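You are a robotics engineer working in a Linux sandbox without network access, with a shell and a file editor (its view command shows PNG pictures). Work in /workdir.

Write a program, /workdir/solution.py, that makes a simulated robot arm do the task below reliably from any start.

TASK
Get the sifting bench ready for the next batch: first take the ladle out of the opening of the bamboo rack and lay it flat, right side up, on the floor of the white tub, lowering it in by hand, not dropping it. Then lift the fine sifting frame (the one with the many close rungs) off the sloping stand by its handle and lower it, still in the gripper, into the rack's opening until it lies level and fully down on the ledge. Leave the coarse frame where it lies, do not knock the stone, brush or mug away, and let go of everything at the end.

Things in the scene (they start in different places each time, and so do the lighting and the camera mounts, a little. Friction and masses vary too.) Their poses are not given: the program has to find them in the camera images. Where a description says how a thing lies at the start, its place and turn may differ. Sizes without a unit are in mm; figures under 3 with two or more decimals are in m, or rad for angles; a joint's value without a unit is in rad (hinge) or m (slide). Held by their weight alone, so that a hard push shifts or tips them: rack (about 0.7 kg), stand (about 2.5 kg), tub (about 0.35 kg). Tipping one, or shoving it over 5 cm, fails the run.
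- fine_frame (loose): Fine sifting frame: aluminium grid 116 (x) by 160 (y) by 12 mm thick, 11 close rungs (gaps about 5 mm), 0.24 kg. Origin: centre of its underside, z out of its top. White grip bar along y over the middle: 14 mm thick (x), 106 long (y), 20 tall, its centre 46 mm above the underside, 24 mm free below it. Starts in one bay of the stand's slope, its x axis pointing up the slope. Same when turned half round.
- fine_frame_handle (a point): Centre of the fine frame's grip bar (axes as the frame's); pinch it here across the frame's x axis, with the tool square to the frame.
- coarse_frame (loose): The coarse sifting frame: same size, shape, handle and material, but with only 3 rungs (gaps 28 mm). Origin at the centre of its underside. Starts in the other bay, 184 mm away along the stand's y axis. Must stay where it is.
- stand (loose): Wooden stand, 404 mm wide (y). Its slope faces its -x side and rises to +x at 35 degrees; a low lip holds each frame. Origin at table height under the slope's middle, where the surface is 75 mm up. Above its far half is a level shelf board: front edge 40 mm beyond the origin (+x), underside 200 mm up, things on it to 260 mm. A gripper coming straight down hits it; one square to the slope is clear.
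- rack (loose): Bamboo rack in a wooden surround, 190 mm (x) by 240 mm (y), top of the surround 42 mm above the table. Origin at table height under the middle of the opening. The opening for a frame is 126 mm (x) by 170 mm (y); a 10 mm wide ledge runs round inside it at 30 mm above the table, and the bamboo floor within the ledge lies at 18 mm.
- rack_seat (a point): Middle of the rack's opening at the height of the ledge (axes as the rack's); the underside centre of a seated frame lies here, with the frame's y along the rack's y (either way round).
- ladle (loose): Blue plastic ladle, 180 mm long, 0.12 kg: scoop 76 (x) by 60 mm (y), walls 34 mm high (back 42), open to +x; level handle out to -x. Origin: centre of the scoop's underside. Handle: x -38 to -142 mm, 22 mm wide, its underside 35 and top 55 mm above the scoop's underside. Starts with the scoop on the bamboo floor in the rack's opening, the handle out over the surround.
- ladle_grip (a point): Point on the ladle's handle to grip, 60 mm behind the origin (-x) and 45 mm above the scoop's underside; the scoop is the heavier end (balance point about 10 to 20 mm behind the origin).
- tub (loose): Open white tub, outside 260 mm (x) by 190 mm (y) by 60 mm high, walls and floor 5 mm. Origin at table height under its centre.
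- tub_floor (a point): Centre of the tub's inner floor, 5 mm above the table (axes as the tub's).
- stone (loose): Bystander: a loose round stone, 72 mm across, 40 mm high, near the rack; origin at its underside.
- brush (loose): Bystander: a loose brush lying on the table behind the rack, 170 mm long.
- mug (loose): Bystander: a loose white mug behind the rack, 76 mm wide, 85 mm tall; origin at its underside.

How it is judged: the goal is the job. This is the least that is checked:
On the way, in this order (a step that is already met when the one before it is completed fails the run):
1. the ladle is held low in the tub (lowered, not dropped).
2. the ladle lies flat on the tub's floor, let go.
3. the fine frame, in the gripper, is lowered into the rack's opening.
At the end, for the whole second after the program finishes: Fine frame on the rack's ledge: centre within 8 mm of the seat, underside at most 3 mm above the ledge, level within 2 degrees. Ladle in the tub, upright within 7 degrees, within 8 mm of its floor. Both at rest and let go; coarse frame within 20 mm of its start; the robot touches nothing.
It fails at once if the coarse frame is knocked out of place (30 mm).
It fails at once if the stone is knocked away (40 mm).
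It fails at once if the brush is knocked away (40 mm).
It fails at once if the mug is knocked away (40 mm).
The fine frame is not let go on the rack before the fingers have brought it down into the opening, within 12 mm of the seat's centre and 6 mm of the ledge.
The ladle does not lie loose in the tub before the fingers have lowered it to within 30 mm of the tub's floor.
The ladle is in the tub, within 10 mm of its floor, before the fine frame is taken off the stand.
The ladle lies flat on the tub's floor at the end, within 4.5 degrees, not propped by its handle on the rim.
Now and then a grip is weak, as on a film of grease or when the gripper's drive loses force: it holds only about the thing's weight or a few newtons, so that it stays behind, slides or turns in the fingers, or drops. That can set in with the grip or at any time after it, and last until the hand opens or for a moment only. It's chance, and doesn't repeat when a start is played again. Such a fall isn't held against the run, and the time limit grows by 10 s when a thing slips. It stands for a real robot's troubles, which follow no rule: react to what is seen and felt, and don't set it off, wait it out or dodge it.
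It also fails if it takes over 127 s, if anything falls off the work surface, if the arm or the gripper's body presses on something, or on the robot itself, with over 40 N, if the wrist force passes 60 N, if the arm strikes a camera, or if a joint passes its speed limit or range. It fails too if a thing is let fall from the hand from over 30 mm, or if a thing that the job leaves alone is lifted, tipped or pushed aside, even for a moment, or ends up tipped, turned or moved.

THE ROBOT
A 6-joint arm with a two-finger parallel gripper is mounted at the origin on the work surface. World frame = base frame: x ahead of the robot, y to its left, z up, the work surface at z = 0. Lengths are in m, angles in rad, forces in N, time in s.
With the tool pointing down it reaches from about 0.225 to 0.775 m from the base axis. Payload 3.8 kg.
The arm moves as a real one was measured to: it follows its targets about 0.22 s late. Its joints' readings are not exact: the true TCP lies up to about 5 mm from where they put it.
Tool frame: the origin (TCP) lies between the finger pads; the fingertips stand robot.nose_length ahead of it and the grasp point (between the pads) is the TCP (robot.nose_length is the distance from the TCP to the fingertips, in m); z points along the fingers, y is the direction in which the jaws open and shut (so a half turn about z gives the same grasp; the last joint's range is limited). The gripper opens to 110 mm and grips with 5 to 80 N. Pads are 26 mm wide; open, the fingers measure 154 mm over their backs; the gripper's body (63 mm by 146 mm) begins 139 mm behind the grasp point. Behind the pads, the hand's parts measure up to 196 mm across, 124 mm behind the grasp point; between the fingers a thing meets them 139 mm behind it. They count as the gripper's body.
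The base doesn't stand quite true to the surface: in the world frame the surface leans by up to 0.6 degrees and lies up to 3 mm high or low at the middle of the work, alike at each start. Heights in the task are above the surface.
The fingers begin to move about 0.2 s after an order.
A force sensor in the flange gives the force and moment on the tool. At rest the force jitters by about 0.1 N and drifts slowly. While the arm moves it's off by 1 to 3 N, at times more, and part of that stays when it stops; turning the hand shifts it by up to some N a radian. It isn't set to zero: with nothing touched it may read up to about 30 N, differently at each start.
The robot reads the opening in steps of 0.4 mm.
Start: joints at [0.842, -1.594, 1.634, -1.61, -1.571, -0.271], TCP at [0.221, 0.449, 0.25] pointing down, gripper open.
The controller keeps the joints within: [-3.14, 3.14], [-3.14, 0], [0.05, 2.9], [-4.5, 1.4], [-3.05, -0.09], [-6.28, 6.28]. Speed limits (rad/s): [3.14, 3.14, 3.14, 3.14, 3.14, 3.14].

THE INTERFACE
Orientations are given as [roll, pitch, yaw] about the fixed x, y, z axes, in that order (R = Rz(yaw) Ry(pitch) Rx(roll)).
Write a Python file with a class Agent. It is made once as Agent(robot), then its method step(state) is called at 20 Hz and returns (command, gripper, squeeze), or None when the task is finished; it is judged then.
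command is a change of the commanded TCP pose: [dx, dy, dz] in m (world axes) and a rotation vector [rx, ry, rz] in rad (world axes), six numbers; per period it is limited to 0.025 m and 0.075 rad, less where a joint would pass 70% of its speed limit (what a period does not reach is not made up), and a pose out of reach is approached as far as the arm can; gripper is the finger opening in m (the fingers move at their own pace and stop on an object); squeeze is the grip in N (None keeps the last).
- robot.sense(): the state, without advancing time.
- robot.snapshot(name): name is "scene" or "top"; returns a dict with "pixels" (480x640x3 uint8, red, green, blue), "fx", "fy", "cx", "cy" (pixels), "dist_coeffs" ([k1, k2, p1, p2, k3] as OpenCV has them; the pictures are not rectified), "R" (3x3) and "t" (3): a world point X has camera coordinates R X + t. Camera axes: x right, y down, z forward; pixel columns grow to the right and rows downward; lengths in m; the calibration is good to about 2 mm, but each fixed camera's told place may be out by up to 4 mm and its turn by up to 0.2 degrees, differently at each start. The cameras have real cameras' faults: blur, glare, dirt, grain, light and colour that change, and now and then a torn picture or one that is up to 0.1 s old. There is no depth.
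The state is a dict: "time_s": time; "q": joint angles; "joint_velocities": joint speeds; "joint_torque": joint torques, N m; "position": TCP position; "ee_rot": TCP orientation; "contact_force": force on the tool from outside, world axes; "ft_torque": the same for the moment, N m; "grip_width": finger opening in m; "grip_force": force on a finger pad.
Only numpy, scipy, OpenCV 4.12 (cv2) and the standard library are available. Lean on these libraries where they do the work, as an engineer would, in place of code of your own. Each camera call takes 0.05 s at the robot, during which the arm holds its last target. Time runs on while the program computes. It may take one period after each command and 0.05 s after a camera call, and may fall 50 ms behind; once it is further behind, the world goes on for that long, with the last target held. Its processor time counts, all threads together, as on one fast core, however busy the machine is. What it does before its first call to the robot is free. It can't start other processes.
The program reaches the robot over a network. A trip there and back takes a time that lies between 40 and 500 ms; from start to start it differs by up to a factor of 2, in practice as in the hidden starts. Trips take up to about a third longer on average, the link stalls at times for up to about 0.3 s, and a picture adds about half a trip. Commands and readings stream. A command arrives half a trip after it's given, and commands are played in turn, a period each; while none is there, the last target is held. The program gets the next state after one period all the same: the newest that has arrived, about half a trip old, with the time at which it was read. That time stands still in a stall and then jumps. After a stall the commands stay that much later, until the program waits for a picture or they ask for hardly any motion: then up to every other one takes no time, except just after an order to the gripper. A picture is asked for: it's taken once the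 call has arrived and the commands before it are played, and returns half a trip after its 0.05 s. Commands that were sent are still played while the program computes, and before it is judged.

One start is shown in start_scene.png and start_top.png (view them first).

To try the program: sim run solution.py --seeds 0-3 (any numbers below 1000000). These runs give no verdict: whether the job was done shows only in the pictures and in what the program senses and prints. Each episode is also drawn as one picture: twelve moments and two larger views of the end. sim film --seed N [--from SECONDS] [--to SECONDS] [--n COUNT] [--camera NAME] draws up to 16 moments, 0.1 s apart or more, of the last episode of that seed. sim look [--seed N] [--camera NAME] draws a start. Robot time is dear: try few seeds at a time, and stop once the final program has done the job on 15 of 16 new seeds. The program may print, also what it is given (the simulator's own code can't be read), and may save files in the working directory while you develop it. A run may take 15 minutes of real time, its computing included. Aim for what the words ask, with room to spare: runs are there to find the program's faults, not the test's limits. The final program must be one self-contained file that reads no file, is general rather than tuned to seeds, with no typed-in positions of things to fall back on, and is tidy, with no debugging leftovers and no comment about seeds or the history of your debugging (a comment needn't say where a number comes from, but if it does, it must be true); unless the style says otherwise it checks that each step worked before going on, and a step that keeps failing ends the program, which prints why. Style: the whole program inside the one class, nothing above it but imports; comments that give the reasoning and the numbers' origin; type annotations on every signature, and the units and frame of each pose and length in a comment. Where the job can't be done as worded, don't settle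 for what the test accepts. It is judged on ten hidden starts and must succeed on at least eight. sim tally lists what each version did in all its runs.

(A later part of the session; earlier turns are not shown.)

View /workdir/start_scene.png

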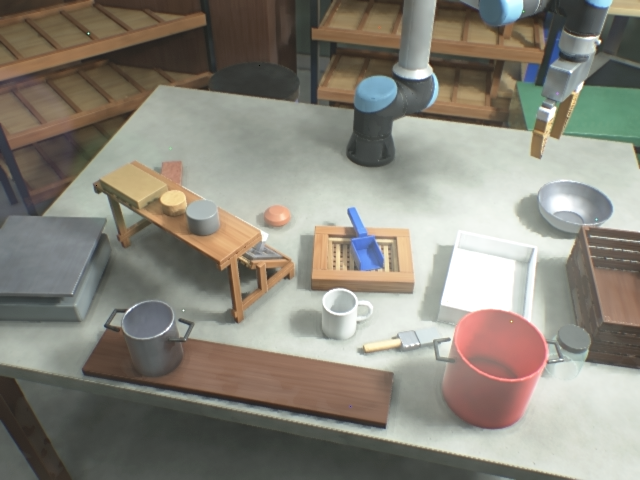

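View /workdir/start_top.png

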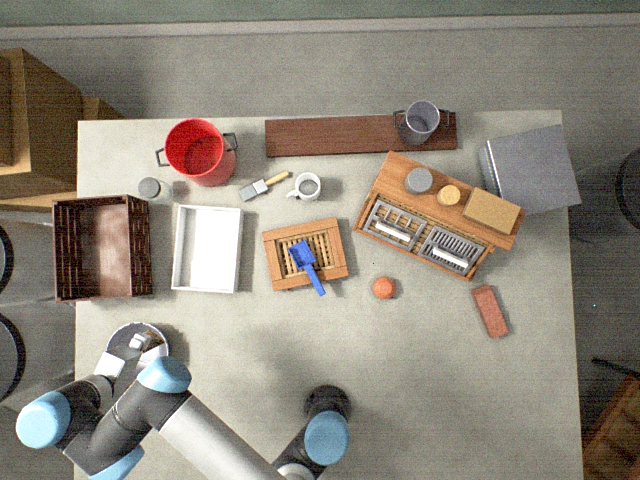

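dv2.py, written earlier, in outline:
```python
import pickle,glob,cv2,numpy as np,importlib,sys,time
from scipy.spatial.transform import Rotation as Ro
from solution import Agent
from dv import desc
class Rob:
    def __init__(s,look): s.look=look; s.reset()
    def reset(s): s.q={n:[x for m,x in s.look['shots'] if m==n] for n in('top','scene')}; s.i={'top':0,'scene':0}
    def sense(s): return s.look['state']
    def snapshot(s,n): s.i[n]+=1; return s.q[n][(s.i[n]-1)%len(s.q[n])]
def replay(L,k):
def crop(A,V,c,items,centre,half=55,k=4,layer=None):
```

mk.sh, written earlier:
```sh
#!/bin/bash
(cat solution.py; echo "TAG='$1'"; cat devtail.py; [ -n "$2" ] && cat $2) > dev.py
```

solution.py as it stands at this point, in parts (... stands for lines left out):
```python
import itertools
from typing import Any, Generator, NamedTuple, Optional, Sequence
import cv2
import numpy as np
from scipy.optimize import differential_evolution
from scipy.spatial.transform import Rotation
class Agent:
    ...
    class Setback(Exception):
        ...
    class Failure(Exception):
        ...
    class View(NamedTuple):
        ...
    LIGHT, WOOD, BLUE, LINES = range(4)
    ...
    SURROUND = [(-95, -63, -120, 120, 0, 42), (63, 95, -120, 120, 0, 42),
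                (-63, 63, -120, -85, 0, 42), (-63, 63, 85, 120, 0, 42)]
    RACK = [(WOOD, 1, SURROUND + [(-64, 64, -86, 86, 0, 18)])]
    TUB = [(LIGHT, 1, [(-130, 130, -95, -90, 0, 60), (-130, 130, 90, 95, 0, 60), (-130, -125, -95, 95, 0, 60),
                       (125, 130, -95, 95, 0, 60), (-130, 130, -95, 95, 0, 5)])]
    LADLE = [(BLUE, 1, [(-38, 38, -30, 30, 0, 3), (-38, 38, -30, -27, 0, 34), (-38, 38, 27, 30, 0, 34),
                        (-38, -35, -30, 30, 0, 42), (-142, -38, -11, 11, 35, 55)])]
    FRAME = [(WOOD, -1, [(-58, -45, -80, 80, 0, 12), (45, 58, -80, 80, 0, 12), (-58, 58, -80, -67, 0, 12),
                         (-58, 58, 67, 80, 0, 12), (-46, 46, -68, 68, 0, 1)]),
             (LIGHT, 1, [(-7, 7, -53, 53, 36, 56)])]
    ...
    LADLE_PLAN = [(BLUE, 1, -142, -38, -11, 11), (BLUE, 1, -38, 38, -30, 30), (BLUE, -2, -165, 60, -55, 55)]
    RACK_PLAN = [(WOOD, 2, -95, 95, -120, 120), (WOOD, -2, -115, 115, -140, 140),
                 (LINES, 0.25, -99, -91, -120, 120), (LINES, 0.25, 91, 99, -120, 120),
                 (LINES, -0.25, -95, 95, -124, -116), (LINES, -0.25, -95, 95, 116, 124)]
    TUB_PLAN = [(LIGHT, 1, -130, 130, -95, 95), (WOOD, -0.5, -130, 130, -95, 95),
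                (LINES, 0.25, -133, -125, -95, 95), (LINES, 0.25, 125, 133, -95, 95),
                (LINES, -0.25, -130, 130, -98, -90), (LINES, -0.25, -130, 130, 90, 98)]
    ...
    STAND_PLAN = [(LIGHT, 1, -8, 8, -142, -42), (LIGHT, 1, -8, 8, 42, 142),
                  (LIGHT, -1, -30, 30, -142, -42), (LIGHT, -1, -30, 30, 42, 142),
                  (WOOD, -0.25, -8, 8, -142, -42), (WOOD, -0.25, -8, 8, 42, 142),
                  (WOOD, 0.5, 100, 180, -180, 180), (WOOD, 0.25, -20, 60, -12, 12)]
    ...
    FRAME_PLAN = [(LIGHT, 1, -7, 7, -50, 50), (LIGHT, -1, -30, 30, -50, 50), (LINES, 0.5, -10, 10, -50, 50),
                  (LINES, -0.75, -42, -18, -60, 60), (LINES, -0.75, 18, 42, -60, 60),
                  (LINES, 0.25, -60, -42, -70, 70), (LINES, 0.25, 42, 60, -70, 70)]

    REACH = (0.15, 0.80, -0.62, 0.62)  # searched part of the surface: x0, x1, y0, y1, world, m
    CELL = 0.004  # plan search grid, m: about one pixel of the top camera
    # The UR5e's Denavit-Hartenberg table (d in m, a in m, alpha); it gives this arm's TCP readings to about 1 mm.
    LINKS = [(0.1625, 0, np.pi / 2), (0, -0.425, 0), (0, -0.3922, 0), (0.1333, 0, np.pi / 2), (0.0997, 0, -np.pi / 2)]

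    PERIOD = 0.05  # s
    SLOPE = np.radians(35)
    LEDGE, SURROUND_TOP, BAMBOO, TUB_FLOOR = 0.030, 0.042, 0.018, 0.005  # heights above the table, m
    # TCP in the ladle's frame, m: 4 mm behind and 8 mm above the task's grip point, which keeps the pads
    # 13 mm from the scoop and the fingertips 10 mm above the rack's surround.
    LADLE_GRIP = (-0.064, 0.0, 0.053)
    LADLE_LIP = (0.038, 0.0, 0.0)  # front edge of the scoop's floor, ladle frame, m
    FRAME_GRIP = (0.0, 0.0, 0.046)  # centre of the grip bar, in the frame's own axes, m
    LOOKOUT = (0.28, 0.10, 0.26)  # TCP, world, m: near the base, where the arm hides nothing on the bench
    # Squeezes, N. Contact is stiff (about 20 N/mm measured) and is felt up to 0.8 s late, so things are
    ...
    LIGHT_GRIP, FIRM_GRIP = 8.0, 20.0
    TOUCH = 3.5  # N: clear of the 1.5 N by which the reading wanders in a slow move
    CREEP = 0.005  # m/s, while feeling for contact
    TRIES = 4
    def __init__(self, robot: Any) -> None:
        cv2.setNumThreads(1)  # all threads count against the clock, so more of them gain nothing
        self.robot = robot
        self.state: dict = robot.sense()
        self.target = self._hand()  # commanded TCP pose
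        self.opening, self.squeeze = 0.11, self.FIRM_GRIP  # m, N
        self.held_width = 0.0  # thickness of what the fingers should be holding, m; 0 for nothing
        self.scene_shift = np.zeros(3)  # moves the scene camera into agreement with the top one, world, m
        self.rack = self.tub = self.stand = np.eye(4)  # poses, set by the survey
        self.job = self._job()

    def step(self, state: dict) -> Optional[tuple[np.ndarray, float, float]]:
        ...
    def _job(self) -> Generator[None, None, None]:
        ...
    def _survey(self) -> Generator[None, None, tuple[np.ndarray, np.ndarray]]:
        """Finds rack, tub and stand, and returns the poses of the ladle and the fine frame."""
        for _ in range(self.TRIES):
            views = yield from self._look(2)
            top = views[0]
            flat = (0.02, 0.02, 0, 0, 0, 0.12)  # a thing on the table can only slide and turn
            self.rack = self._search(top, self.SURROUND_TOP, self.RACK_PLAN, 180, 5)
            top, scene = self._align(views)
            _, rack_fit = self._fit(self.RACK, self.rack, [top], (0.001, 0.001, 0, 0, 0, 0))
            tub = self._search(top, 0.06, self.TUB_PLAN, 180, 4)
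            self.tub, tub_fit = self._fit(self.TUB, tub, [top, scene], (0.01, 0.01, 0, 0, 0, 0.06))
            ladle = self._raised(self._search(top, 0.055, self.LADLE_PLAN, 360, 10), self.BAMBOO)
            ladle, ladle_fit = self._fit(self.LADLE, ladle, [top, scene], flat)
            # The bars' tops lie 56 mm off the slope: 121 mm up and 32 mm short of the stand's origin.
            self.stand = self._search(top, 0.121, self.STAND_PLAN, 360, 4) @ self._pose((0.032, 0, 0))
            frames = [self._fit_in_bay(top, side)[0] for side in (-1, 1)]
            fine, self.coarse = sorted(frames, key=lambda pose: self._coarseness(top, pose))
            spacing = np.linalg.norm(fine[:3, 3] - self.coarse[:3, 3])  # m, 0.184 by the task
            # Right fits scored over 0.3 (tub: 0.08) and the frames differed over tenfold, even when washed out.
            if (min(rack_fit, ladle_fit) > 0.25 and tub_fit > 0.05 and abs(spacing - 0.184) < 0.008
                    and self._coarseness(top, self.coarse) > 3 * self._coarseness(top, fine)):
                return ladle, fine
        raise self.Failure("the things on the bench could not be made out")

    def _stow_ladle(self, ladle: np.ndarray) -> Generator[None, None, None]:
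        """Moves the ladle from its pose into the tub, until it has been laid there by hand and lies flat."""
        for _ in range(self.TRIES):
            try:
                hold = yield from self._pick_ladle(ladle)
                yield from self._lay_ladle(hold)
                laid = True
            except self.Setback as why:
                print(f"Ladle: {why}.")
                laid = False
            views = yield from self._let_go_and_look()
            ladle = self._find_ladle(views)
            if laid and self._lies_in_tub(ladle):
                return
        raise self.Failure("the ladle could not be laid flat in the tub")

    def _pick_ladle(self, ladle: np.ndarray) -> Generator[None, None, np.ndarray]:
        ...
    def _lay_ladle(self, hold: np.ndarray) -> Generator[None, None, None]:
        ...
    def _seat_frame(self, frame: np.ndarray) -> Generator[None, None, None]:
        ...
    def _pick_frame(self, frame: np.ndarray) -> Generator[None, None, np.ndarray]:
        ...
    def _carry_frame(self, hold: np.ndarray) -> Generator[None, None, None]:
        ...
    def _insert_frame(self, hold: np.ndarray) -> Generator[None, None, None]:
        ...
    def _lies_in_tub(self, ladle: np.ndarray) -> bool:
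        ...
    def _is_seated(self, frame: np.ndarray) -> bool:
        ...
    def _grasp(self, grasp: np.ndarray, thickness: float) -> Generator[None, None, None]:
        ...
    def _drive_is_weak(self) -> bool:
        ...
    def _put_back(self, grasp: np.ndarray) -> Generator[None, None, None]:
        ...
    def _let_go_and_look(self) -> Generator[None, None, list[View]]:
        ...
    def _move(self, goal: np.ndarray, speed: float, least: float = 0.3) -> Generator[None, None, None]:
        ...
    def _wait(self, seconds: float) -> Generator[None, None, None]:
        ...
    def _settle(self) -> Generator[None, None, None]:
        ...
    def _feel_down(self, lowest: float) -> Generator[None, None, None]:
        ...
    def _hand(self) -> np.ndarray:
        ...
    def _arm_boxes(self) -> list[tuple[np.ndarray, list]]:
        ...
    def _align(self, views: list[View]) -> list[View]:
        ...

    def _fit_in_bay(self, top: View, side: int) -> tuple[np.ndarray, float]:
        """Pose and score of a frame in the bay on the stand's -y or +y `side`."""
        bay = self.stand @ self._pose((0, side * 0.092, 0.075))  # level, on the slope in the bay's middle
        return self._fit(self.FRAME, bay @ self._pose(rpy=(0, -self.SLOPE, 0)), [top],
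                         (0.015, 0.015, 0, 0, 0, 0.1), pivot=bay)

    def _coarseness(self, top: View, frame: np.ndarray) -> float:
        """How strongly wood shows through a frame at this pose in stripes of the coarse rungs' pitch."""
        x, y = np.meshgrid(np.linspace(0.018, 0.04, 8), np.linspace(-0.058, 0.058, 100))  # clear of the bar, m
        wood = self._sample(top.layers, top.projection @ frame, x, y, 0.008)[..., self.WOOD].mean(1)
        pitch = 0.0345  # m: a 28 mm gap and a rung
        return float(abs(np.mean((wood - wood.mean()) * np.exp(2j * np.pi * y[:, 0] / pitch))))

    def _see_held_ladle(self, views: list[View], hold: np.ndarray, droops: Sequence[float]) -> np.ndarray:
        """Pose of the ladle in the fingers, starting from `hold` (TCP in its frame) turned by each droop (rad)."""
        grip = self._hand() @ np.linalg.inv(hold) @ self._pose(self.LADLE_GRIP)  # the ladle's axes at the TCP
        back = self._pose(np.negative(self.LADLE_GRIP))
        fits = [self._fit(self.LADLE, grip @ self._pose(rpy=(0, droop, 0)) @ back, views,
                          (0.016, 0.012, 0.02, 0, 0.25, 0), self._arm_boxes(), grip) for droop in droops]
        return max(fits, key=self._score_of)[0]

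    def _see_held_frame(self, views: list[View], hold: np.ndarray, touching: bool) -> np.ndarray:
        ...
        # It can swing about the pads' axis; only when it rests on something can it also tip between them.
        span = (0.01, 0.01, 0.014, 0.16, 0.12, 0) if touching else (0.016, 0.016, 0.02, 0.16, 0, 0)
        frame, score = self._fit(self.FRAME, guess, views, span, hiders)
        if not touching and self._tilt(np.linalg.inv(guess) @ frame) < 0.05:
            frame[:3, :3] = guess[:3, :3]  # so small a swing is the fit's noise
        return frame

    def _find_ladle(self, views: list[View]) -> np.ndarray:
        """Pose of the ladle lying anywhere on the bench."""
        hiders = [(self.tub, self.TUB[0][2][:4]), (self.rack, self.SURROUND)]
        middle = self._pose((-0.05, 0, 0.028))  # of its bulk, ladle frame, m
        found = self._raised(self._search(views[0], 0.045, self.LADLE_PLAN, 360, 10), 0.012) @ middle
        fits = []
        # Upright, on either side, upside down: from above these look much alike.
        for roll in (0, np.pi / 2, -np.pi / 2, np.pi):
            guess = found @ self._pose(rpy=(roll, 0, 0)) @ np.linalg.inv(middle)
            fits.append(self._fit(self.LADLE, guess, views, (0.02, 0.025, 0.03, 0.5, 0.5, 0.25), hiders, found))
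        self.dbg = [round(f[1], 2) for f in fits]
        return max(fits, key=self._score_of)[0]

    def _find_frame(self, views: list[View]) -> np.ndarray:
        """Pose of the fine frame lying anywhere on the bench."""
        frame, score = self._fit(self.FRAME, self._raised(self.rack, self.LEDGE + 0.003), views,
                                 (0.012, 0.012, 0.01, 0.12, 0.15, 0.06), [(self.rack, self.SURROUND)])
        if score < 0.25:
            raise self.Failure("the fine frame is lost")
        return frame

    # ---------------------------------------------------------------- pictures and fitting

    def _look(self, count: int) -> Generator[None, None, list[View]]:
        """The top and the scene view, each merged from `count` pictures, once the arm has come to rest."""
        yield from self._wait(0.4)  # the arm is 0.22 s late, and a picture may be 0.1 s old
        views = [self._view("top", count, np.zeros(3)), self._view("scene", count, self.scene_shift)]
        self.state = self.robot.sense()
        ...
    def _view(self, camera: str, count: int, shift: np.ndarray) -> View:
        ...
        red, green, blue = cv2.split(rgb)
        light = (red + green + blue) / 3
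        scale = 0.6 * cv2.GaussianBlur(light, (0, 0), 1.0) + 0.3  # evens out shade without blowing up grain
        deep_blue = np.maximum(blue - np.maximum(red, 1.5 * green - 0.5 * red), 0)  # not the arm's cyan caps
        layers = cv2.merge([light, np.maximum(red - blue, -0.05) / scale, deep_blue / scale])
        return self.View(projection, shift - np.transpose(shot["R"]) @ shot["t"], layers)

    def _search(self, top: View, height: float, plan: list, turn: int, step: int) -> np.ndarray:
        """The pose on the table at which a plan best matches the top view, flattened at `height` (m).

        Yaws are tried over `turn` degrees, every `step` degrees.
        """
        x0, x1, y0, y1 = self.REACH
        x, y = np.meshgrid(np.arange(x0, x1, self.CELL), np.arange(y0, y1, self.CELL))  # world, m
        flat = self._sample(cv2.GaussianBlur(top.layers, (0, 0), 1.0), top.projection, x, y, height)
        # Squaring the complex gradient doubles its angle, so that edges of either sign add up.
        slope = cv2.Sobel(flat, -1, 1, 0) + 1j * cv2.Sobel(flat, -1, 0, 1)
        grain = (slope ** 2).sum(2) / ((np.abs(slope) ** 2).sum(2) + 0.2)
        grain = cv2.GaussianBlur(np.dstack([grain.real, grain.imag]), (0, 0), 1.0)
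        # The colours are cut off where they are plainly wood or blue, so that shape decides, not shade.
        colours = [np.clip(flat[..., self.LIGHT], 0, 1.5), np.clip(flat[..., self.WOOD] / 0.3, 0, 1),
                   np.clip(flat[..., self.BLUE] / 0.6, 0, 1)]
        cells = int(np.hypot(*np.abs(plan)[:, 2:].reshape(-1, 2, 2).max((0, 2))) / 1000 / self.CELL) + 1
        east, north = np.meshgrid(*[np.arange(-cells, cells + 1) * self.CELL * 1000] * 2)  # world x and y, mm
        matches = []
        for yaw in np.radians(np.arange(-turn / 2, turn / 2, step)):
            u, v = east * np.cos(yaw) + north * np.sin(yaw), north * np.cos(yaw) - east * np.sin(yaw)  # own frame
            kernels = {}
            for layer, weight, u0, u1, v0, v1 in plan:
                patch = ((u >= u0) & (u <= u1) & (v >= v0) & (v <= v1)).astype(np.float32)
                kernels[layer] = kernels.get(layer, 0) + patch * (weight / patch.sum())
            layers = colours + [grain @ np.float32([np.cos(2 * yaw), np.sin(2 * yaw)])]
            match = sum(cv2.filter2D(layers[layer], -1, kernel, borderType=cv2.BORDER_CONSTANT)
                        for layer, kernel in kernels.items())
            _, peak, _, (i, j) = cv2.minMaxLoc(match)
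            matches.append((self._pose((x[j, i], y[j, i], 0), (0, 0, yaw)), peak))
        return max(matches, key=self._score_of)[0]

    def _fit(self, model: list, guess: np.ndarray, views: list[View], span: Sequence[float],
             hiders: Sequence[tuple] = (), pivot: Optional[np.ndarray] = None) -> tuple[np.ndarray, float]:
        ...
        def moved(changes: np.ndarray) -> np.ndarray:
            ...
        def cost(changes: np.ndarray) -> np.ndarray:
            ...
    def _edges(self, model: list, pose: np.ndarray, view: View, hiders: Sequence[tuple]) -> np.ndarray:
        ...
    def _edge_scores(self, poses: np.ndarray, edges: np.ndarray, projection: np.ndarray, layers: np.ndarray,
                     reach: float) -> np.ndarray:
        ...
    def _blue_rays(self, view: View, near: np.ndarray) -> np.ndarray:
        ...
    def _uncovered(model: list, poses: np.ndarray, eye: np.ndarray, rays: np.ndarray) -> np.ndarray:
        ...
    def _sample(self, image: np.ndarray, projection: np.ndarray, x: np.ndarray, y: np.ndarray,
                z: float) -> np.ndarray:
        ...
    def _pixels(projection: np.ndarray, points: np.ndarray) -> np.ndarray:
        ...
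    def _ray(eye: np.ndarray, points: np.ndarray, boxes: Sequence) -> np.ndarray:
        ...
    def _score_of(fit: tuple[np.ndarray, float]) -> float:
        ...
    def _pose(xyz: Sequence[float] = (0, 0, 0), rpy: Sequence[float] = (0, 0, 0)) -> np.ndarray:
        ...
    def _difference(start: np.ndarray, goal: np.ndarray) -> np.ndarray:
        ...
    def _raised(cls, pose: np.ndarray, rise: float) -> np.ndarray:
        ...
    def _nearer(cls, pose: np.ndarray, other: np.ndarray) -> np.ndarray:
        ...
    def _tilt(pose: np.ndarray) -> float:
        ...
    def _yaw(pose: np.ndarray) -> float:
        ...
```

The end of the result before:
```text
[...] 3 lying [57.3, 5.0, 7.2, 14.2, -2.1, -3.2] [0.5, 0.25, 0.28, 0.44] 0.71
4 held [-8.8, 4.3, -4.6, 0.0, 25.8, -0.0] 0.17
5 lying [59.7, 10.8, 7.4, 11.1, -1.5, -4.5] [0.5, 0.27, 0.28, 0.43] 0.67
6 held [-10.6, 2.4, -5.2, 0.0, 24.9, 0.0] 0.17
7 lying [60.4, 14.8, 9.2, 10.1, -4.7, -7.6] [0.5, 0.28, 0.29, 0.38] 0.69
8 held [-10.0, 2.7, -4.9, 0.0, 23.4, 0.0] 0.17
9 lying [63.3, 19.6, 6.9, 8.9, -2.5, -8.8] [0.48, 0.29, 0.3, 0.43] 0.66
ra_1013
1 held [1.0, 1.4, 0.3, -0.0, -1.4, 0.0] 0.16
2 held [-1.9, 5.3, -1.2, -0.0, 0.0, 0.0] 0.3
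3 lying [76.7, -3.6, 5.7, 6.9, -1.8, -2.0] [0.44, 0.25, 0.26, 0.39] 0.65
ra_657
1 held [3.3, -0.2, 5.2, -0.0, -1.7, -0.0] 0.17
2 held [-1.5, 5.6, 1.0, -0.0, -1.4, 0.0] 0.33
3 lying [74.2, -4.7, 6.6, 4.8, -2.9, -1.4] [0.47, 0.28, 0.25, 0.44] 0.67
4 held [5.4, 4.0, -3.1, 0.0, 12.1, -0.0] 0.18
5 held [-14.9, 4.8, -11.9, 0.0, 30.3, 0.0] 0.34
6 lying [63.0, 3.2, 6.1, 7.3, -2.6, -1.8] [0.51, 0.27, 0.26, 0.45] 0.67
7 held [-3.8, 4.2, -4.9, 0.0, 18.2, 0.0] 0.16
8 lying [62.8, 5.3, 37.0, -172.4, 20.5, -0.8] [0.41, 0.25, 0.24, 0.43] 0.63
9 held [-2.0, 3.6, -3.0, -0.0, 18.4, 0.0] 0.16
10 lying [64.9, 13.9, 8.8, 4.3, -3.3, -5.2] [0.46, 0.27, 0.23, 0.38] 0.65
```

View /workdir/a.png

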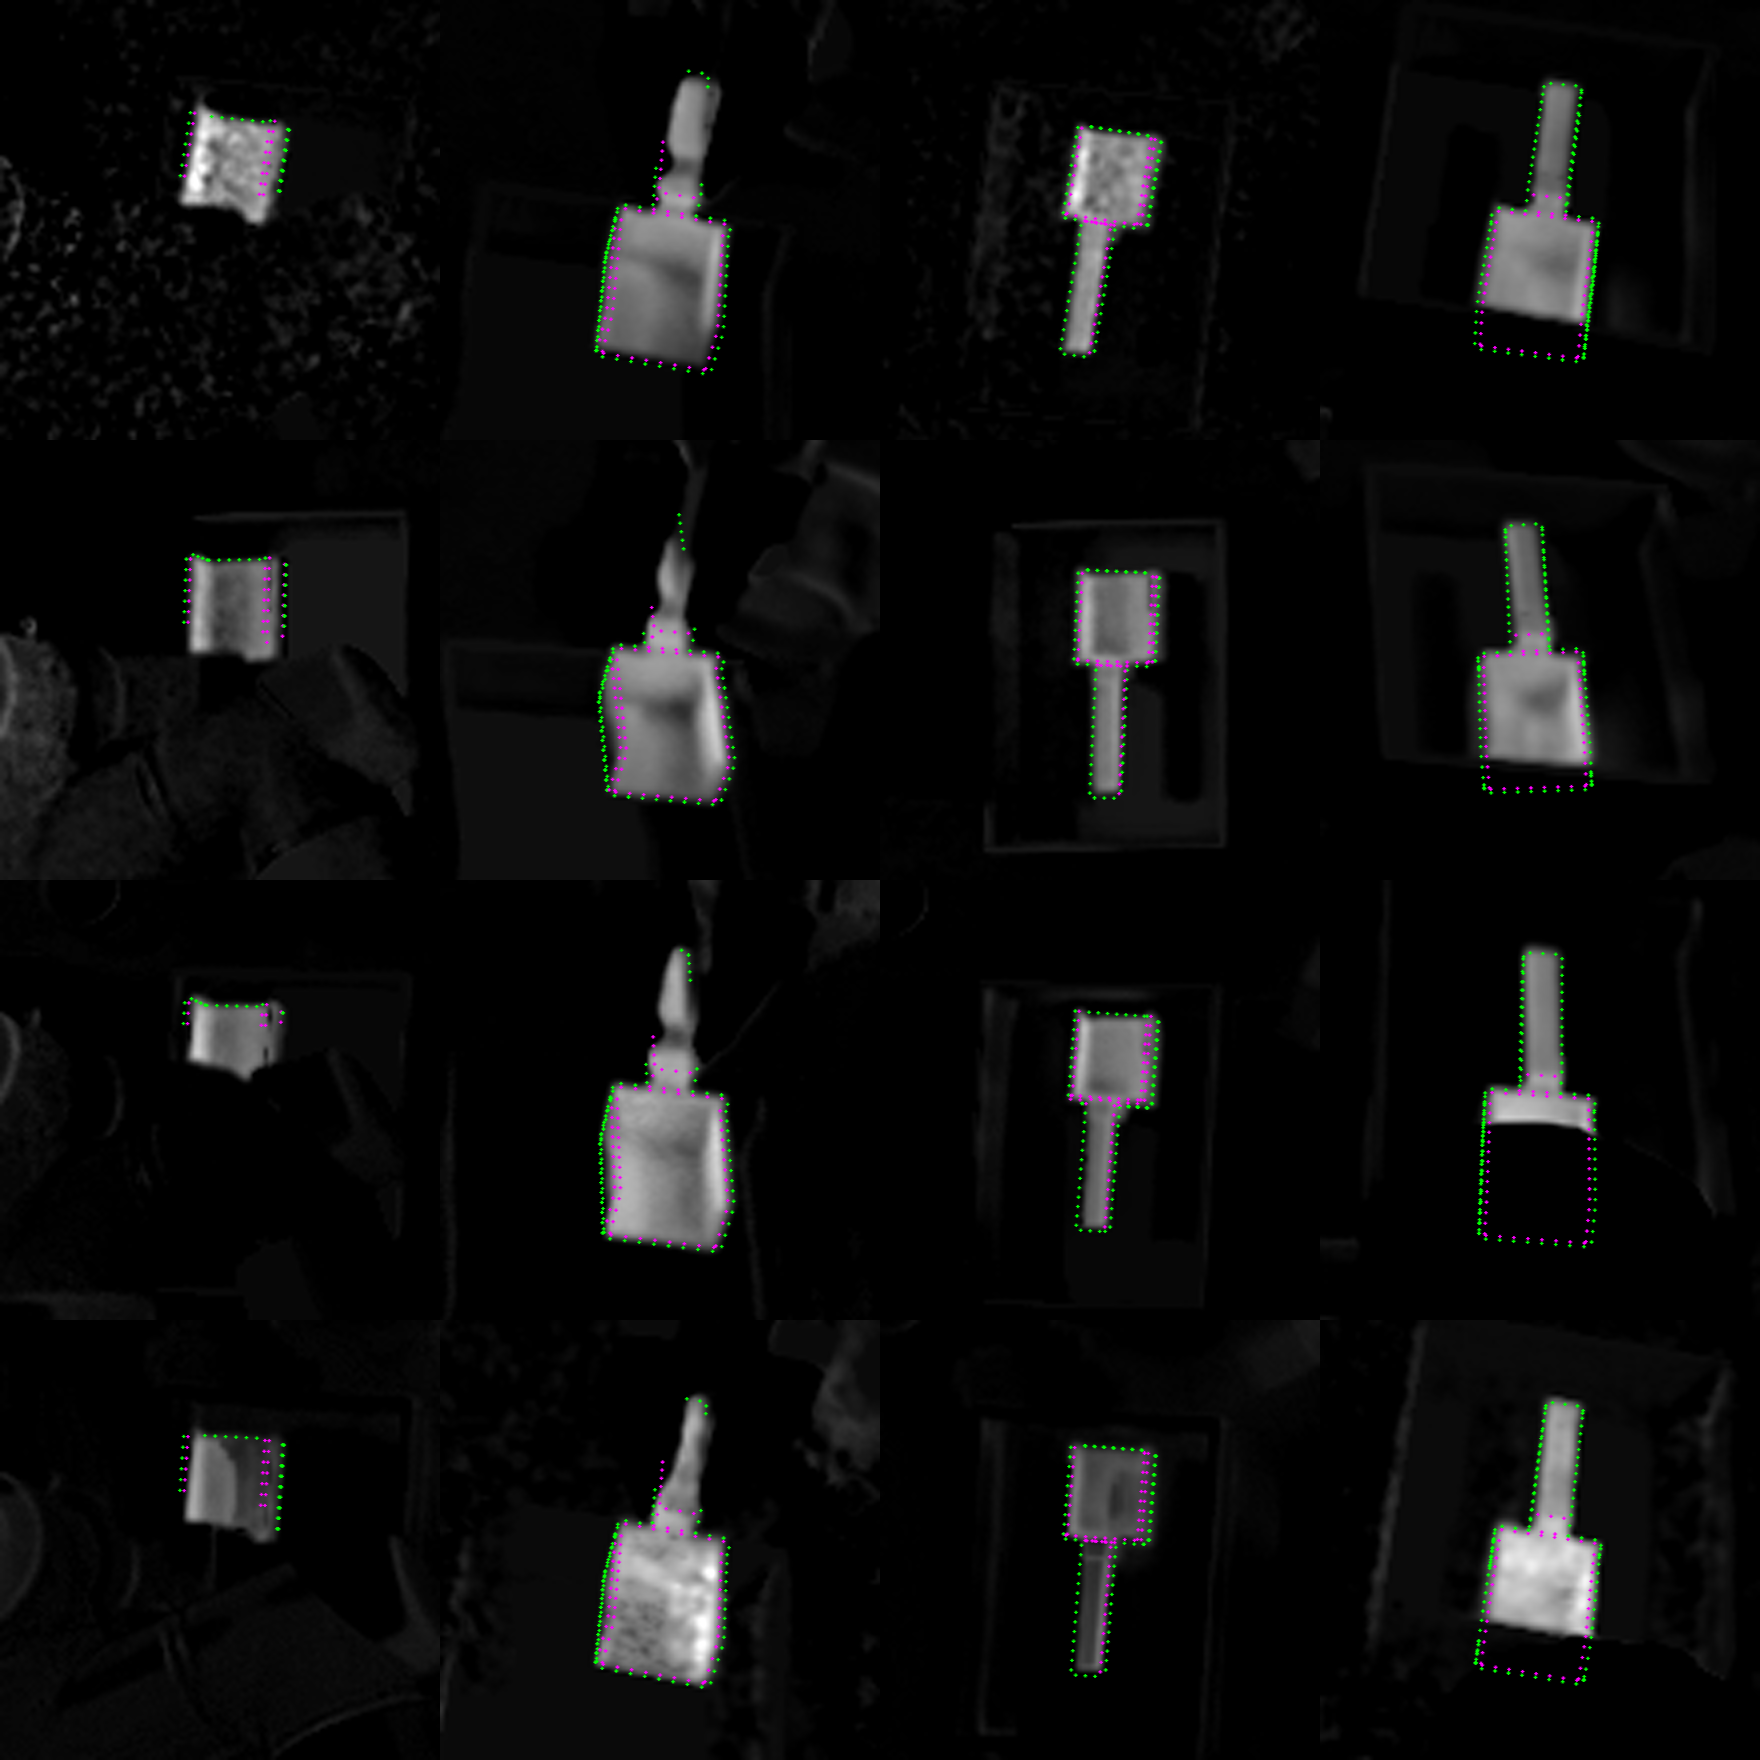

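```bash
cd /workdir; cat > ed.py <<'E'
s=open('solution.py').read()
def rep(a,b,n=1):
    global s
    assert s.count(a)==n,(a,s.count(a)); s=s.replace(a,b)
def between(a,b,new):
    global s
    i=s.index(a); j=s.index(b,i); s=s[:i]+new+s[j:]
def save(): open('solution.py','w').write(s)
E
python3 - <<'E'
from ed import *
between('    def _find_ladle','    # ---------------------------------------------------------------- pictures','''    def _find_ladle(self, views: list[View], laid: bool) -> np.ndarray:
        """Pose of the ladle lying anywhere on the bench; `laid` if it was set down upright by hand."""
        hiders = [(self.tub, self.TUB[0][2][:4]), (self.rack, self.SURROUND)]
        middle = self._pose((-0.05, 0, 0.028))  # of its bulk, ladle frame, m
        found = self._raised(self._search(views[0], 0.045, self.LADLE_PLAN, 360, 10), 0.012) @ middle
        fits = []
        # It rests upright, on either side or upside down, and from above these look much alike.
        for roll in (0, np.pi / 2, -np.pi / 2, np.pi):
            guess = found @ self._pose(rpy=(roll, 0, 0)) @ np.linalg.inv(middle)
            pose, score = self._fit(self.LADLE, guess, views, (0.02, 0.025, 0.03, 0, 0.5, 0.25), hiders, found)
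            fits.append((pose, score + (0.0 if roll else 0.15 if laid else 0.03)))  # upright is the likeliest
        ladle, score = max(fits, key=self._score_of)
        if score < 0.2:
            raise self.Failure("the ladle cannot be found")
        return ladle

    def _find_frame(self, views: list[View]) -> np.ndarray:
        """Pose of the fine frame lying anywhere on the bench."""
        top, hiders = views[0], [(self.rack, self.SURROUND)]
        guess = self._raised(self.rack, self.LEDGE + 0.003)
        frame, score = self._fit(self.FRAME, guess, views, (0.012, 0.012, 0.01, 0.12, 0.15, 0.06), hiders)
        if score > 0.3 and self._stripes(top, frame, self.LIGHT, self.FINE_PITCH) > 0.03:
            return frame
        frame, score = self._fit_in_bay(top, self.fine_side)
        if score > 0.3 and self._stripes(top, frame, self.LIGHT, self.FINE_PITCH) > 0.03:
            return frame
        bar = self._search(top, 0.08, self.FRAME_PLAN, 180, 5, self.coarse @ self._pose(self.FRAME_GRIP))
        fits = []
        for height in (0.06, 0.095):  # of the bar's top, m: the frame on the table, or up on something
            pivot = bar.copy()
            pivot[:3, 3] = top.eye + (self._raised(bar, 0.08)[:3, 3] - top.eye) * (top.eye[2] - height) / (top.eye[2] - 0.08)
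            for tip in (-0.4, 0, 0.4):
                guess = pivot @ self._pose(rpy=(0, tip, 0)) @ self._pose((0, 0, -0.056))
                fits.append(self._fit(self.FRAME, guess, views, (0.01, 0.02, 0.02, 0.45, 0.25, 0.12), hiders, pivot))
        frame, score = max(fits, key=self._score_of)
        if score < 0.2 or self._stripes(top, frame, self.LIGHT, self.FINE_PITCH) < 0.02:
            raise self.Failure("the fine frame cannot be found")
        return frame

''')
between('    def _coarseness','    def _see_held_ladle','''    def _stripes(self, top: View, frame: np.ndarray, layer: int, pitch: float) -> float:
        """Amplitude of a layer's stripes of a given pitch (m) along the y of a frame at this pose."""
        amplitudes = []
        for side in (-1, 1):  # the bar hides part of one half or the other
            x, y = np.meshgrid(side * np.linspace(0.018, 0.04, 8), np.linspace(-0.058, 0.058, 100))  # own axes, m
            profile = self._sample(top.layers, top.projection @ frame, x, y, 0.008)[..., layer].mean(1)
            amplitudes.append(abs(np.mean((profile - profile.mean()) * np.exp(2j * np.pi * y[:, 0] / pitch))))
        return float(max(amplitudes))

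''')
between('            frames = [self._fit_in_bay','        raise self.Failure("the things','''            frames = {side: self._fit_in_bay(top, side)[0] for side in (-1, 1)}
            # The stand's wood shows in broad stripes through the coarse frame, and hardly through the fine one.
            gaps = {side: self._stripes(top, frames[side], self.WOOD, self.COARSE_PITCH) for side in frames}
            self.fine_side = min(gaps, key=gaps.get)
            fine, self.coarse = frames[self.fine_side], frames[-self.fine_side]
            spacing = np.linalg.norm(fine[:3, 3] - self.coarse[:3, 3])  # m, 0.184 by the task
            if (min(rack_fit, ladle_fit) > 0.2 and tub_fit > 0.05 and abs(spacing - 0.184) < 0.008
                    and max(gaps.values()) > 2 * min(gaps.values())):
                return ladle, fine
''')
rep("self._find_ladle(views)","self._find_ladle(views, laid)")
rep('''    SLOPE = np.radians(35)
''','''    SLOPE = np.radians(35)
    FINE_PITCH, COARSE_PITCH = 0.0116, 0.0345  # rung to rung, m, read off the top picture
''')
rep('''        self.rack = self.tub = self.stand = np.eye(4)  # poses, set by the survey
''','''        self.rack = self.tub = self.stand = self.coarse = np.eye(4)  # poses, set by the survey
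        self.fine_side = 0  # sign of the fine frame's y on the stand, set by the survey
''')
rep('''plan: list, turn: int, step: int) -> np.ndarray:''','''plan: list, turn: int, step: int,
                avoid: Optional[np.ndarray] = None) -> np.ndarray:''')
rep('''every `step` degrees.
''','''every `step` degrees. Places within 60 mm of the pose `avoid` are not.
''')
rep('''        matches = []
''','''        allowed = None if avoid is None else np.uint8(np.hypot(x - avoid[0, 3], y - avoid[1, 3]) > 0.06)
        matches = []
''')
rep("cv2.minMaxLoc(match)","cv2.minMaxLoc(match, allowed)")
save()
E
./mk.sh b; time sim run dev.py --seeds 2-9
```

```text
seed 2: ran (55.33 s, 2.53 s of it while the program computed)
  peaks (forces smoothed over 0.04 s; joint_speed as a share of its limit): {'wrist_N': 18.2, 'joint_speed': 0.61}
  printed:
    Done: the ladle lies in the tub and the fine frame on the ledge.
    rb_1299
    2.8 align [ 4.7 -1.7] rack moved [0.9, 0.6] [471.0, 100.4] shots 4
    11.8 held ladle [1.7, 3.8, -1.5, 0.0, -6.9, 0.0] 0.48
    15.5 held ladle [1.5, 4.1, -0.9, -0.0, -0.2, 0.0] 0.42
    20.1 felt: stop above lowest 2.6 dF 8.6
    26.2 align [ 4.3 -2.7] rack moved [0.0, -0.1] [471.0, 100.3] shots 4
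    26.2 ladle in tub frame [57.5, -0.2, 7.0, -0.1, -2.2, -1.8] 0.5
    40.8 held frame False [6.0, -1.5, 54.8, -0.0, 0.0, -0.0] 0.49
    46.7 felt: stop above lowest 0.7 dF 17.1
    48.3 held frame True [0.6, -0.1, 29.6, -1.2, 0.8, 0.0] 0.53
    53.6 align [ 5. -4.] rack moved [0.6, -0.5] [471.5, 99.7] shots 4
    53.6 frame in rack frame [0.7, 0.2, 29.7, -0.2, -0.0, 0.2] 0.55
seed 3: ran (55.18 s, 2.58 s of it while the program computed)
  peaks (forces smoothed over 0.04 s; joint_speed as a share of its limit): {'wrist_N': 18.45, 'joint_speed': 0.48}
  printed:
    Done: the ladle lies in the tub and the fine frame on the ledge.
    rb_2915
    2.7 align [-1.2  0.4] rack moved [-1.9, -0.8] [488.1, 11.2] shots 4
    12.0 held ladle [-0.7, -0.4, -2.9, 0.0, -4.3, -0.0] 0.57
    16.3 held ladle [-1.4, 4.5, 1.8, 0.0, -0.0, -0.0] 0.17
    20.2 felt: stop above lowest 5.7 dF 10.2
    26.9 align [-1.9  0.4] rack moved [-0.0, -0.1] [488.0, 11.1] shots 5
    26.9 ladle in tub frame [55.2, -0.9, 6.0, -0.1, -1.7, -0.4] 0.42
    40.4 held frame False [2.2, 0.6, 55.3, 0.0, 0.0, 0.0] 0.46
    45.5 felt: stop above lowest 4.2 dF 20.3
    47.2 held frame True [1.7, -0.2, 31.3, -0.2, 0.2, -0.0] 0.49
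    53.5 align [-0.3 -0.3] rack moved [0.9, -0.7] [488.9, 10.4] shots 5
    53.5 frame in rack frame [1.1, -0.1, 30.0, 0.3, -0.3, 0.9] 0.52
seed 4: ran (55.93 s, 2.49 s of it while the program computed)
  peaks (forces smoothed over 0.04 s; joint_speed as a share of its limit): {'wrist_N': 17.22, 'joint_speed': 0.48}
  printed:
    Done: the ladle lies in the tub and the fine frame on the ledge.
    rb_1013
    3.1 align [4.9 0.1] rack moved [-1.9, 2.1] [476.5, 118.4] shots 4
    12.2 held ladle [0.3, 1.5, -1.0, -0.0, -0.8, 0.0] 0.56
    16.2 held ladle [-2.1, 5.2, -1.1, 0.0, 0.0, 0.0] 0.48
    20.9 felt: stop above lowest 2.4 dF 8.4
    27.5 align [5.1 0.1] rack moved [0.2, -0.1] [476.7, 118.3] shots 4
    27.5 ladle in tub frame [59.6, -0.8, 7.4, 0.0, -2.4, -0.3] 0.41
    40.9 held frame False [-0.9, 0.1, 52.5, -0.0, 0.0, -0.0] 0.46
    46.4 felt: stop above lowest 2.2 dF 13.6
    48.4 held frame True [0.6, 0.1, 30.0, -0.9, 0.9, -0.0] 0.5
    54.1 align [ 5.6 -0.4] rack moved [0.3, -0.4] [476.9, 117.8] shots 4
    54.1 frame in rack frame [0.8, 0.5, 29.9, -0.6, 0.3, 0.3] 0.52
seed 5: ran (57.23 s, 2.54 s of it while the program computed)
  peaks (forces smoothed over 0.04 s; joint_speed as a share of its limit): {'wrist_N': 19.01, 'joint_speed': 0.53}
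  printed:
    Done: the ladle lies in the tub and the fine frame on the ledge.
    rb_657
    3.1 align [2.2 4.2] rack moved [2.0, 0.5] [504.0, 48.4] shots 4
    12.5 held ladle [2.3, 0.4, 6.1, -0.0, 2.4, -0.0] 0.5
    16.6 held ladle [-4.8, 6.6, -1.3, 0.0, -1.2, -0.0] 0.51
    21.5 felt: stop above lowest 3.3 dF 9.8
    27.9 align [1.8 3.9] rack moved [-0.1, -0.2] [503.9, 48.1] shots 4
    27.9 ladle in tub frame [59.7, -1.6, 5.9, -0.2, -2.2, -0.5] 0.43
    42.0 held frame False [-0.2, 0.4, 52.7, 0.0, 0.0, -0.0] 0.42
    47.5 felt: stop above lowest 2.0 dF 16.2
    49.4 held frame True [1.1, -0.5, 29.7, -0.3, 0.2, 0.0] 0.46
    55.5 align [1.1 5.4] rack moved [-0.6, 0.3] [503.4, 48.5] shots 4
    55.5 frame in rack frame [1.9, 0.6, 31.1, -0.1, 0.6, -0.2] 0.55
seed 6: ran (51.73 s, 2.45 s of it while the program computed)
  peaks (forces smoothed over 0.04 s; joint_speed as a share of its limit): {'wrist_N': 17.85, 'joint_speed': 0.59}
  printed:
    Done: the ladle lies in the tub and the fine frame on the ledge.
    rb_1192
    2.3 align [-3.1 -1. ] rack moved [0.9, 0.6] [474.8, 96.8] shots 4
    11.1 held ladle [0.3, 0.9, 0.6, -0.0, -0.8, -0.0] 0.5
    14.5 held ladle [-3.1, 2.8, -2.4, -0.0, -2.0, -0.0] 0.37
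    19.6 felt: stop above lowest 3.3 dF 7.9
    25.5 align [-3.7 -0.3] rack moved [-0.5, 0.1] [474.3, 96.7] shots 5
    25.5 ladle in tub frame [58.7, -0.4, 7.1, -0.1, -2.0, 0.0] 0.48
    38.3 held frame False [0.7, -1.0, 54.9, 0.0, 0.0, 0.0] 0.41
    43.5 felt: stop above lowest 3.7 dF 18.0
    45.0 held frame True [-0.1, 0.6, 30.4, 0.7, -0.6, -0.0] 0.43
    50.1 align [-2.2 -0.2] rack moved [1.6, -0.7] [476.0, 96.3] shots 4
    50.1 frame in rack frame [-0.9, 1.0, 30.4, -0.2, -0.4, 0.1] 0.53
seed 7: ran (51.06 s, 2.43 s of it while the program computed)
  peaks (forces smoothed over 0.04 s; joint_speed as a share of its limit): {'wrist_N': 17.06, 'joint_speed': 0.52}
  printed:
    Done: the ladle lies in the tub and the fine frame on the ledge.
    rb_9107
    2.4 align [ 4.8 -1.4] rack moved [0.5, -0.7] [442.4, 87.2] shots 4
    10.6 held ladle [0.4, 0.6, -1.7, -0.0, 1.0, -0.0] 0.55
    14.4 held ladle [-1.7, 5.7, -3.7, 0.0, 0.8, -0.0] 0.47
    19.6 felt: stop above lowest 2.8 dF 7.4
    25.3 align [ 4.6 -2. ] rack moved [0.1, -0.2] [442.5, 87.1] shots 4
    25.3 ladle in tub frame [58.6, -0.9, 4.5, 0.1, -1.2, 0.2] 0.41
    37.5 held frame False [0.4, -0.1, 53.5, 0.0, 0.0, -0.0] 0.41
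    43.1 felt: stop above lowest 2.0 dF 16.7
    44.7 held frame True [1.0, 0.2, 30.3, -1.1, 0.8, -0.0] 0.49
    49.4 align [ 4.9 -2.7] rack moved [0.8, -0.8] [443.3, 86.2] shots 4
    49.4 frame in rack frame [0.8, 0.6, 30.7, -0.6, -0.2, 0.6] 0.55
seed 8: ran (55.08 s, 2.5 s of it while the program computed)
  peaks (forces smoothed over 0.04 s; joint_speed as a share of its limit): {'wrist_N': 16.91, 'joint_speed': 0.56}
  printed:
    Done: the ladle lies in the tub and the fine frame on the ledge.
    rb_1442
    2.9 align [-4.8 -0.2] rack moved [-0.7, 0.8] [469.3, 60.8] shots 4
    11.4 held ladle [-0.1, 2.5, -0.7, -0.0, -0.1, 0.0] 0.53
    15.3 held ladle [-0.1, 3.1, -2.3, -0.0, -1.9, 0.0] 0.47
    20.4 felt: stop above lowest 3.1 dF 8.7
    27.0 align [-5.4  0. ] rack moved [0.3, -0.0] [469.6, 60.8] shots 5
    27.0 ladle in tub frame [59.3, 1.5, 3.2, -0.3, -1.5, -0.3] 0.45
    40.1 held frame False [3.0, -1.6, 54.2, 0.0, 0.0, 0.0] 0.38
    45.8 felt: stop above lowest 1.5 dF 16.8
    47.5 held frame True [0.5, -0.6, 29.9, -0.6, -0.1, 0.0] 0.46
    53.4 align [-4.9 -0.7] rack moved [0.4, -0.5] [470.0, 60.3] shots 5
    53.4 frame in rack frame [0.1, 0.6, 29.6, 0.5, -0.2, -0.6] 0.48
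seed 9: ran (52.8 s, 2.42 s of it while the program computed)
  peaks (forces smoothed over 0.04 s; joint_speed as a share of its limit): {'wrist_N': 19.83, 'joint_speed': 0.63}
  printed:
    Done: the ladle lies in the tub and the fine frame on the ledge.
    rb_1131
    3.2 align [ 5.9 -1.4] rack moved [-0.3, 0.6] [477.7, 60.6] shots 6
    11.5 held ladle [0.5, 4.4, 0.1, -0.0, -1.7, -0.0] 0.54
    15.8 held ladle [4.1, 3.0, 4.1, 0.0, -0.6, 0.0] 0.41
    19.3 felt: stop above lowest 7.2 dF 9.4
    25.2 align [ 5.3 -1.2] rack moved [-0.3, 0.1] [477.4, 60.7] shots 5
    25.2 ladle in tub frame [50.7, 0.8, 6.2, -0.1, -3.0, -2.9] 0.36
    39.2 held frame False [6.7, -1.4, 57.2, 0.0, 0.0, -0.0] 0.4
    44.4 felt: stop above lowest 4.0 dF 16.3
    45.9 held frame True [0.6, -0.3, 30.5, -0.0, -0.1, 0.0] 0.5
    51.2 align [ 5.  -1.9] rack moved [-0.5, -0.8] [476.9, 60.0] shots 5
    51.2 frame in rack frame [1.6, 0.2, 31.8, 1.1, -0.4, -0.4] 0.45
seed 2 drawn, picture: /workdir/pics/film_19_2.png
seed 3 drawn, picture: /workdir/pics/film_19_3.png
seed 4 drawn, picture: /workdir/pics/film_19_4.png
seed 5 drawn, picture: /workdir/pics/film_19_5.png
seed 6 drawn, picture: /workdir/pics/film_19_6.png
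seed 7 drawn, picture: /workdir/pics/film_19_7.png
seed 8 drawn, picture: /workdir/pics/film_19_8.png
seed 9 drawn, picture: /workdir/pics/film_19_9.png
8 run

real	1m48.773s
user	0m0.027s
sys	0m0.007s
```

View /workdir/pics/film_19_9.png

```bash
cd /workdir; sim tally; cat > t10.py <<'E'
from dv2 import *
for f in sorted(glob.glob('logs/r[%s]_*'%sys.argv[1])):
    L=pickle.load(open(f,'rb'));log=L['log']
    out=[];k=0
    hw=np.array([l[4] for l in log]);sq=np.array([l[3] for l in log]);gf=np.array([l[0]['grip_force'] for l in log]);w=np.array([l[0]['grip_width'] for l in log])
    e=np.flatnonzero(np.diff(np.r_[0,hw>0,0]))
    for a,b in zip(e[::2],e[1::2]): out.append('t%.0f-%.0f F %.1f-%.1f w %.1f-%.1f'%(log[a][0]['time_s'],log[b-1][0]['time_s'],gf[a:b].min(),gf[a:b].max(),w[a:b].min()*1e3,w[a:b].max()*1e3))
    print(f,out)
E
python3 t10.py ab
```

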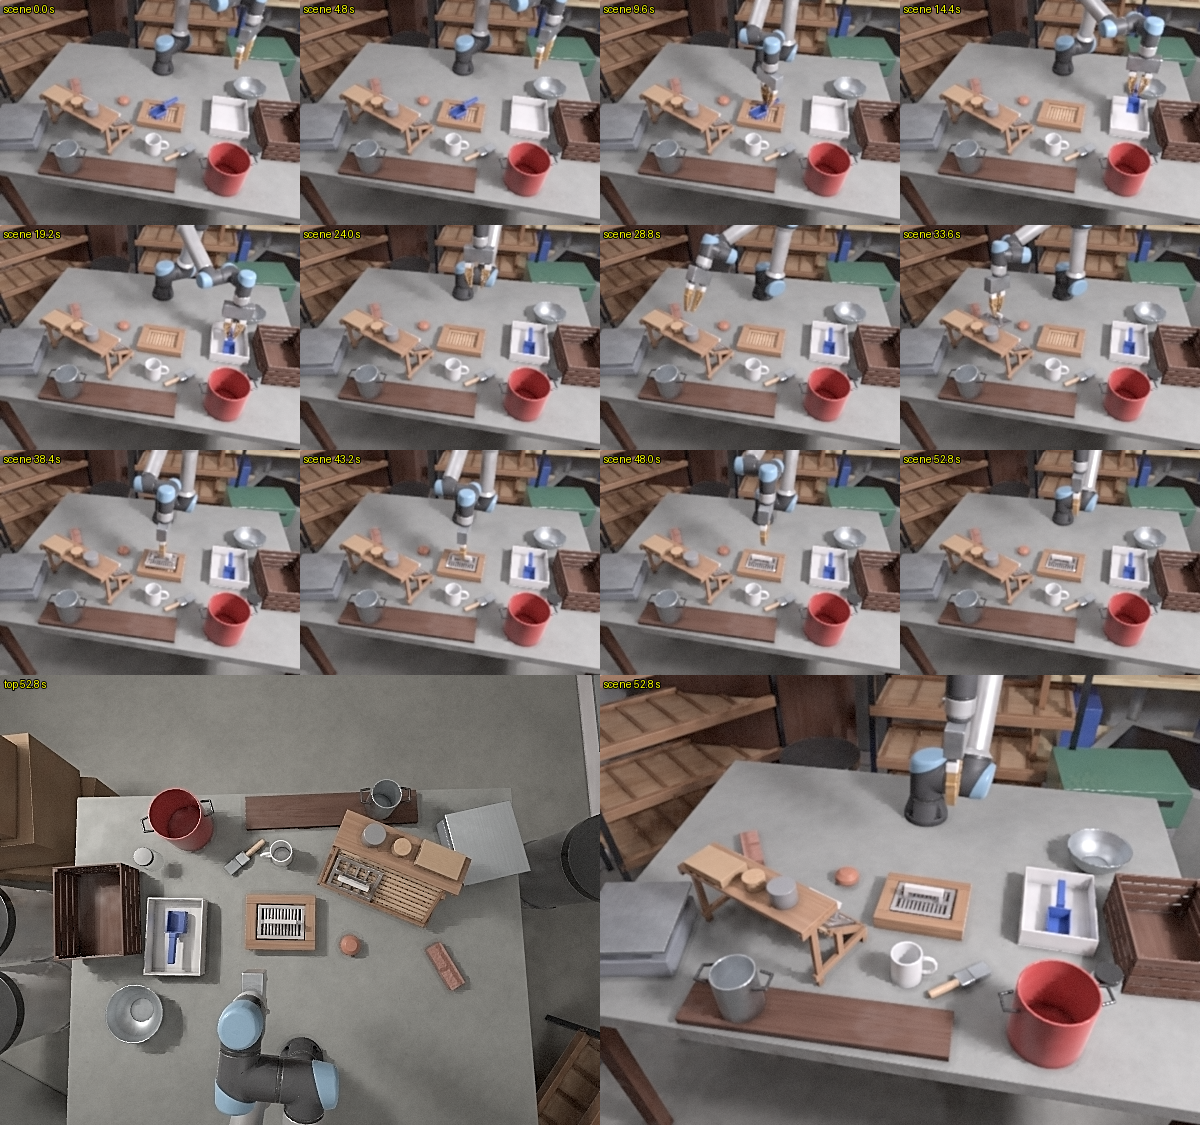

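```text
version 1, grab.py: 4 runs, on seeds 0-3; peak wrist force 0 N, highest fall 0 mm, largest shift of a thing to be left alone 0 mm
version 2, explore.py: 3 runs, on seeds 0-2; peak wrist force 30 N, highest fall 0 mm, largest shift of a thing to be left alone 0 mm
version 3, dev.py: 4 runs, on seeds 2-5; peak wrist force 18 N, highest fall 1 mm, largest shift of a thing to be left alone 0 mm
version 4, dev.py: 8 runs, on seeds 2-9; peak wrist force 20 N, highest fall 0 mm, largest shift of a thing to be left alone 0 mm
The program as it stands hasn't run.
logs/ra_1013.pkl ['t10-23 F 7.0-20.0 w 20.4-21.2', 't35-49 F 8.0-20.0 w 12.1-13.2']
logs/ra_1299.pkl ['t10-22 F 7.7-19.5 w 20.8-21.5', 't33-36 F 8.0-19.9 w 20.8-21.9', 't47-50 F 6.3-19.9 w 20.8-21.5', 't61-64 F 7.3-7.3 w 21.2-21.5']
logs/ra_2915.pkl ['t10-20 F 8.0-21.5 w 20.0-21.2', 't32-35 F 8.0-20.1 w 20.8-22.7', 't47-49 F 7.9-19.9 w 21.2-23.1', 't61-63 F 7.9-20.1 w 21.2-22.7']
logs/ra_657.pkl ['t10-24 F 7.9-20.0 w 20.4-21.2', 't35-46 F 7.8-19.9 w 20.8-21.9', 't58-61 F 8.0-20.0 w 21.5-22.3', 't73-76 F 5.6-20.0 w 21.5-22.3']
logs/rb_1013.pkl ['t10-21 F 8.0-20.0 w 20.4-21.2', 't33-47 F 8.0-21.4 w 12.1-13.2']
logs/rb_1131.pkl ['t10-19 F 7.9-19.8 w 20.8-21.5', 't31-45 F 8.0-20.0 w 12.1-13.2']
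logs/rb_1192.pkl ['t9-20 F 8.0-20.0 w 20.4-21.2', 't31-44 F 8.0-20.0 w 12.1-13.2']
logs/rb_1299.pkl ['t10-20 F 6.7-19.4 w 20.8-21.5', 't32-47 F 7.9-20.0 w 12.1-13.2']
logs/rb_1442.pkl ['t9-20 F 7.0-20.0 w 20.4-21.2', 't33-46 F 8.0-21.5 w 12.1-13.2']
logs/rb_2915.pkl ['t10-20 F 8.0-21.5 w 20.0-21.2', 't33-46 F 8.0-21.5 w 12.1-13.2']
logs/rb_657.pkl ['t10-21 F 8.0-21.5 w 20.0-21.2', 't34-48 F 8.0-20.0 w 12.1-13.2']
logs/rb_9107.pkl ['t9-20 F 8.0-20.4 w 20.4-21.2', 't31-43 F 8.0-20.0 w 12.1-13.2']
```

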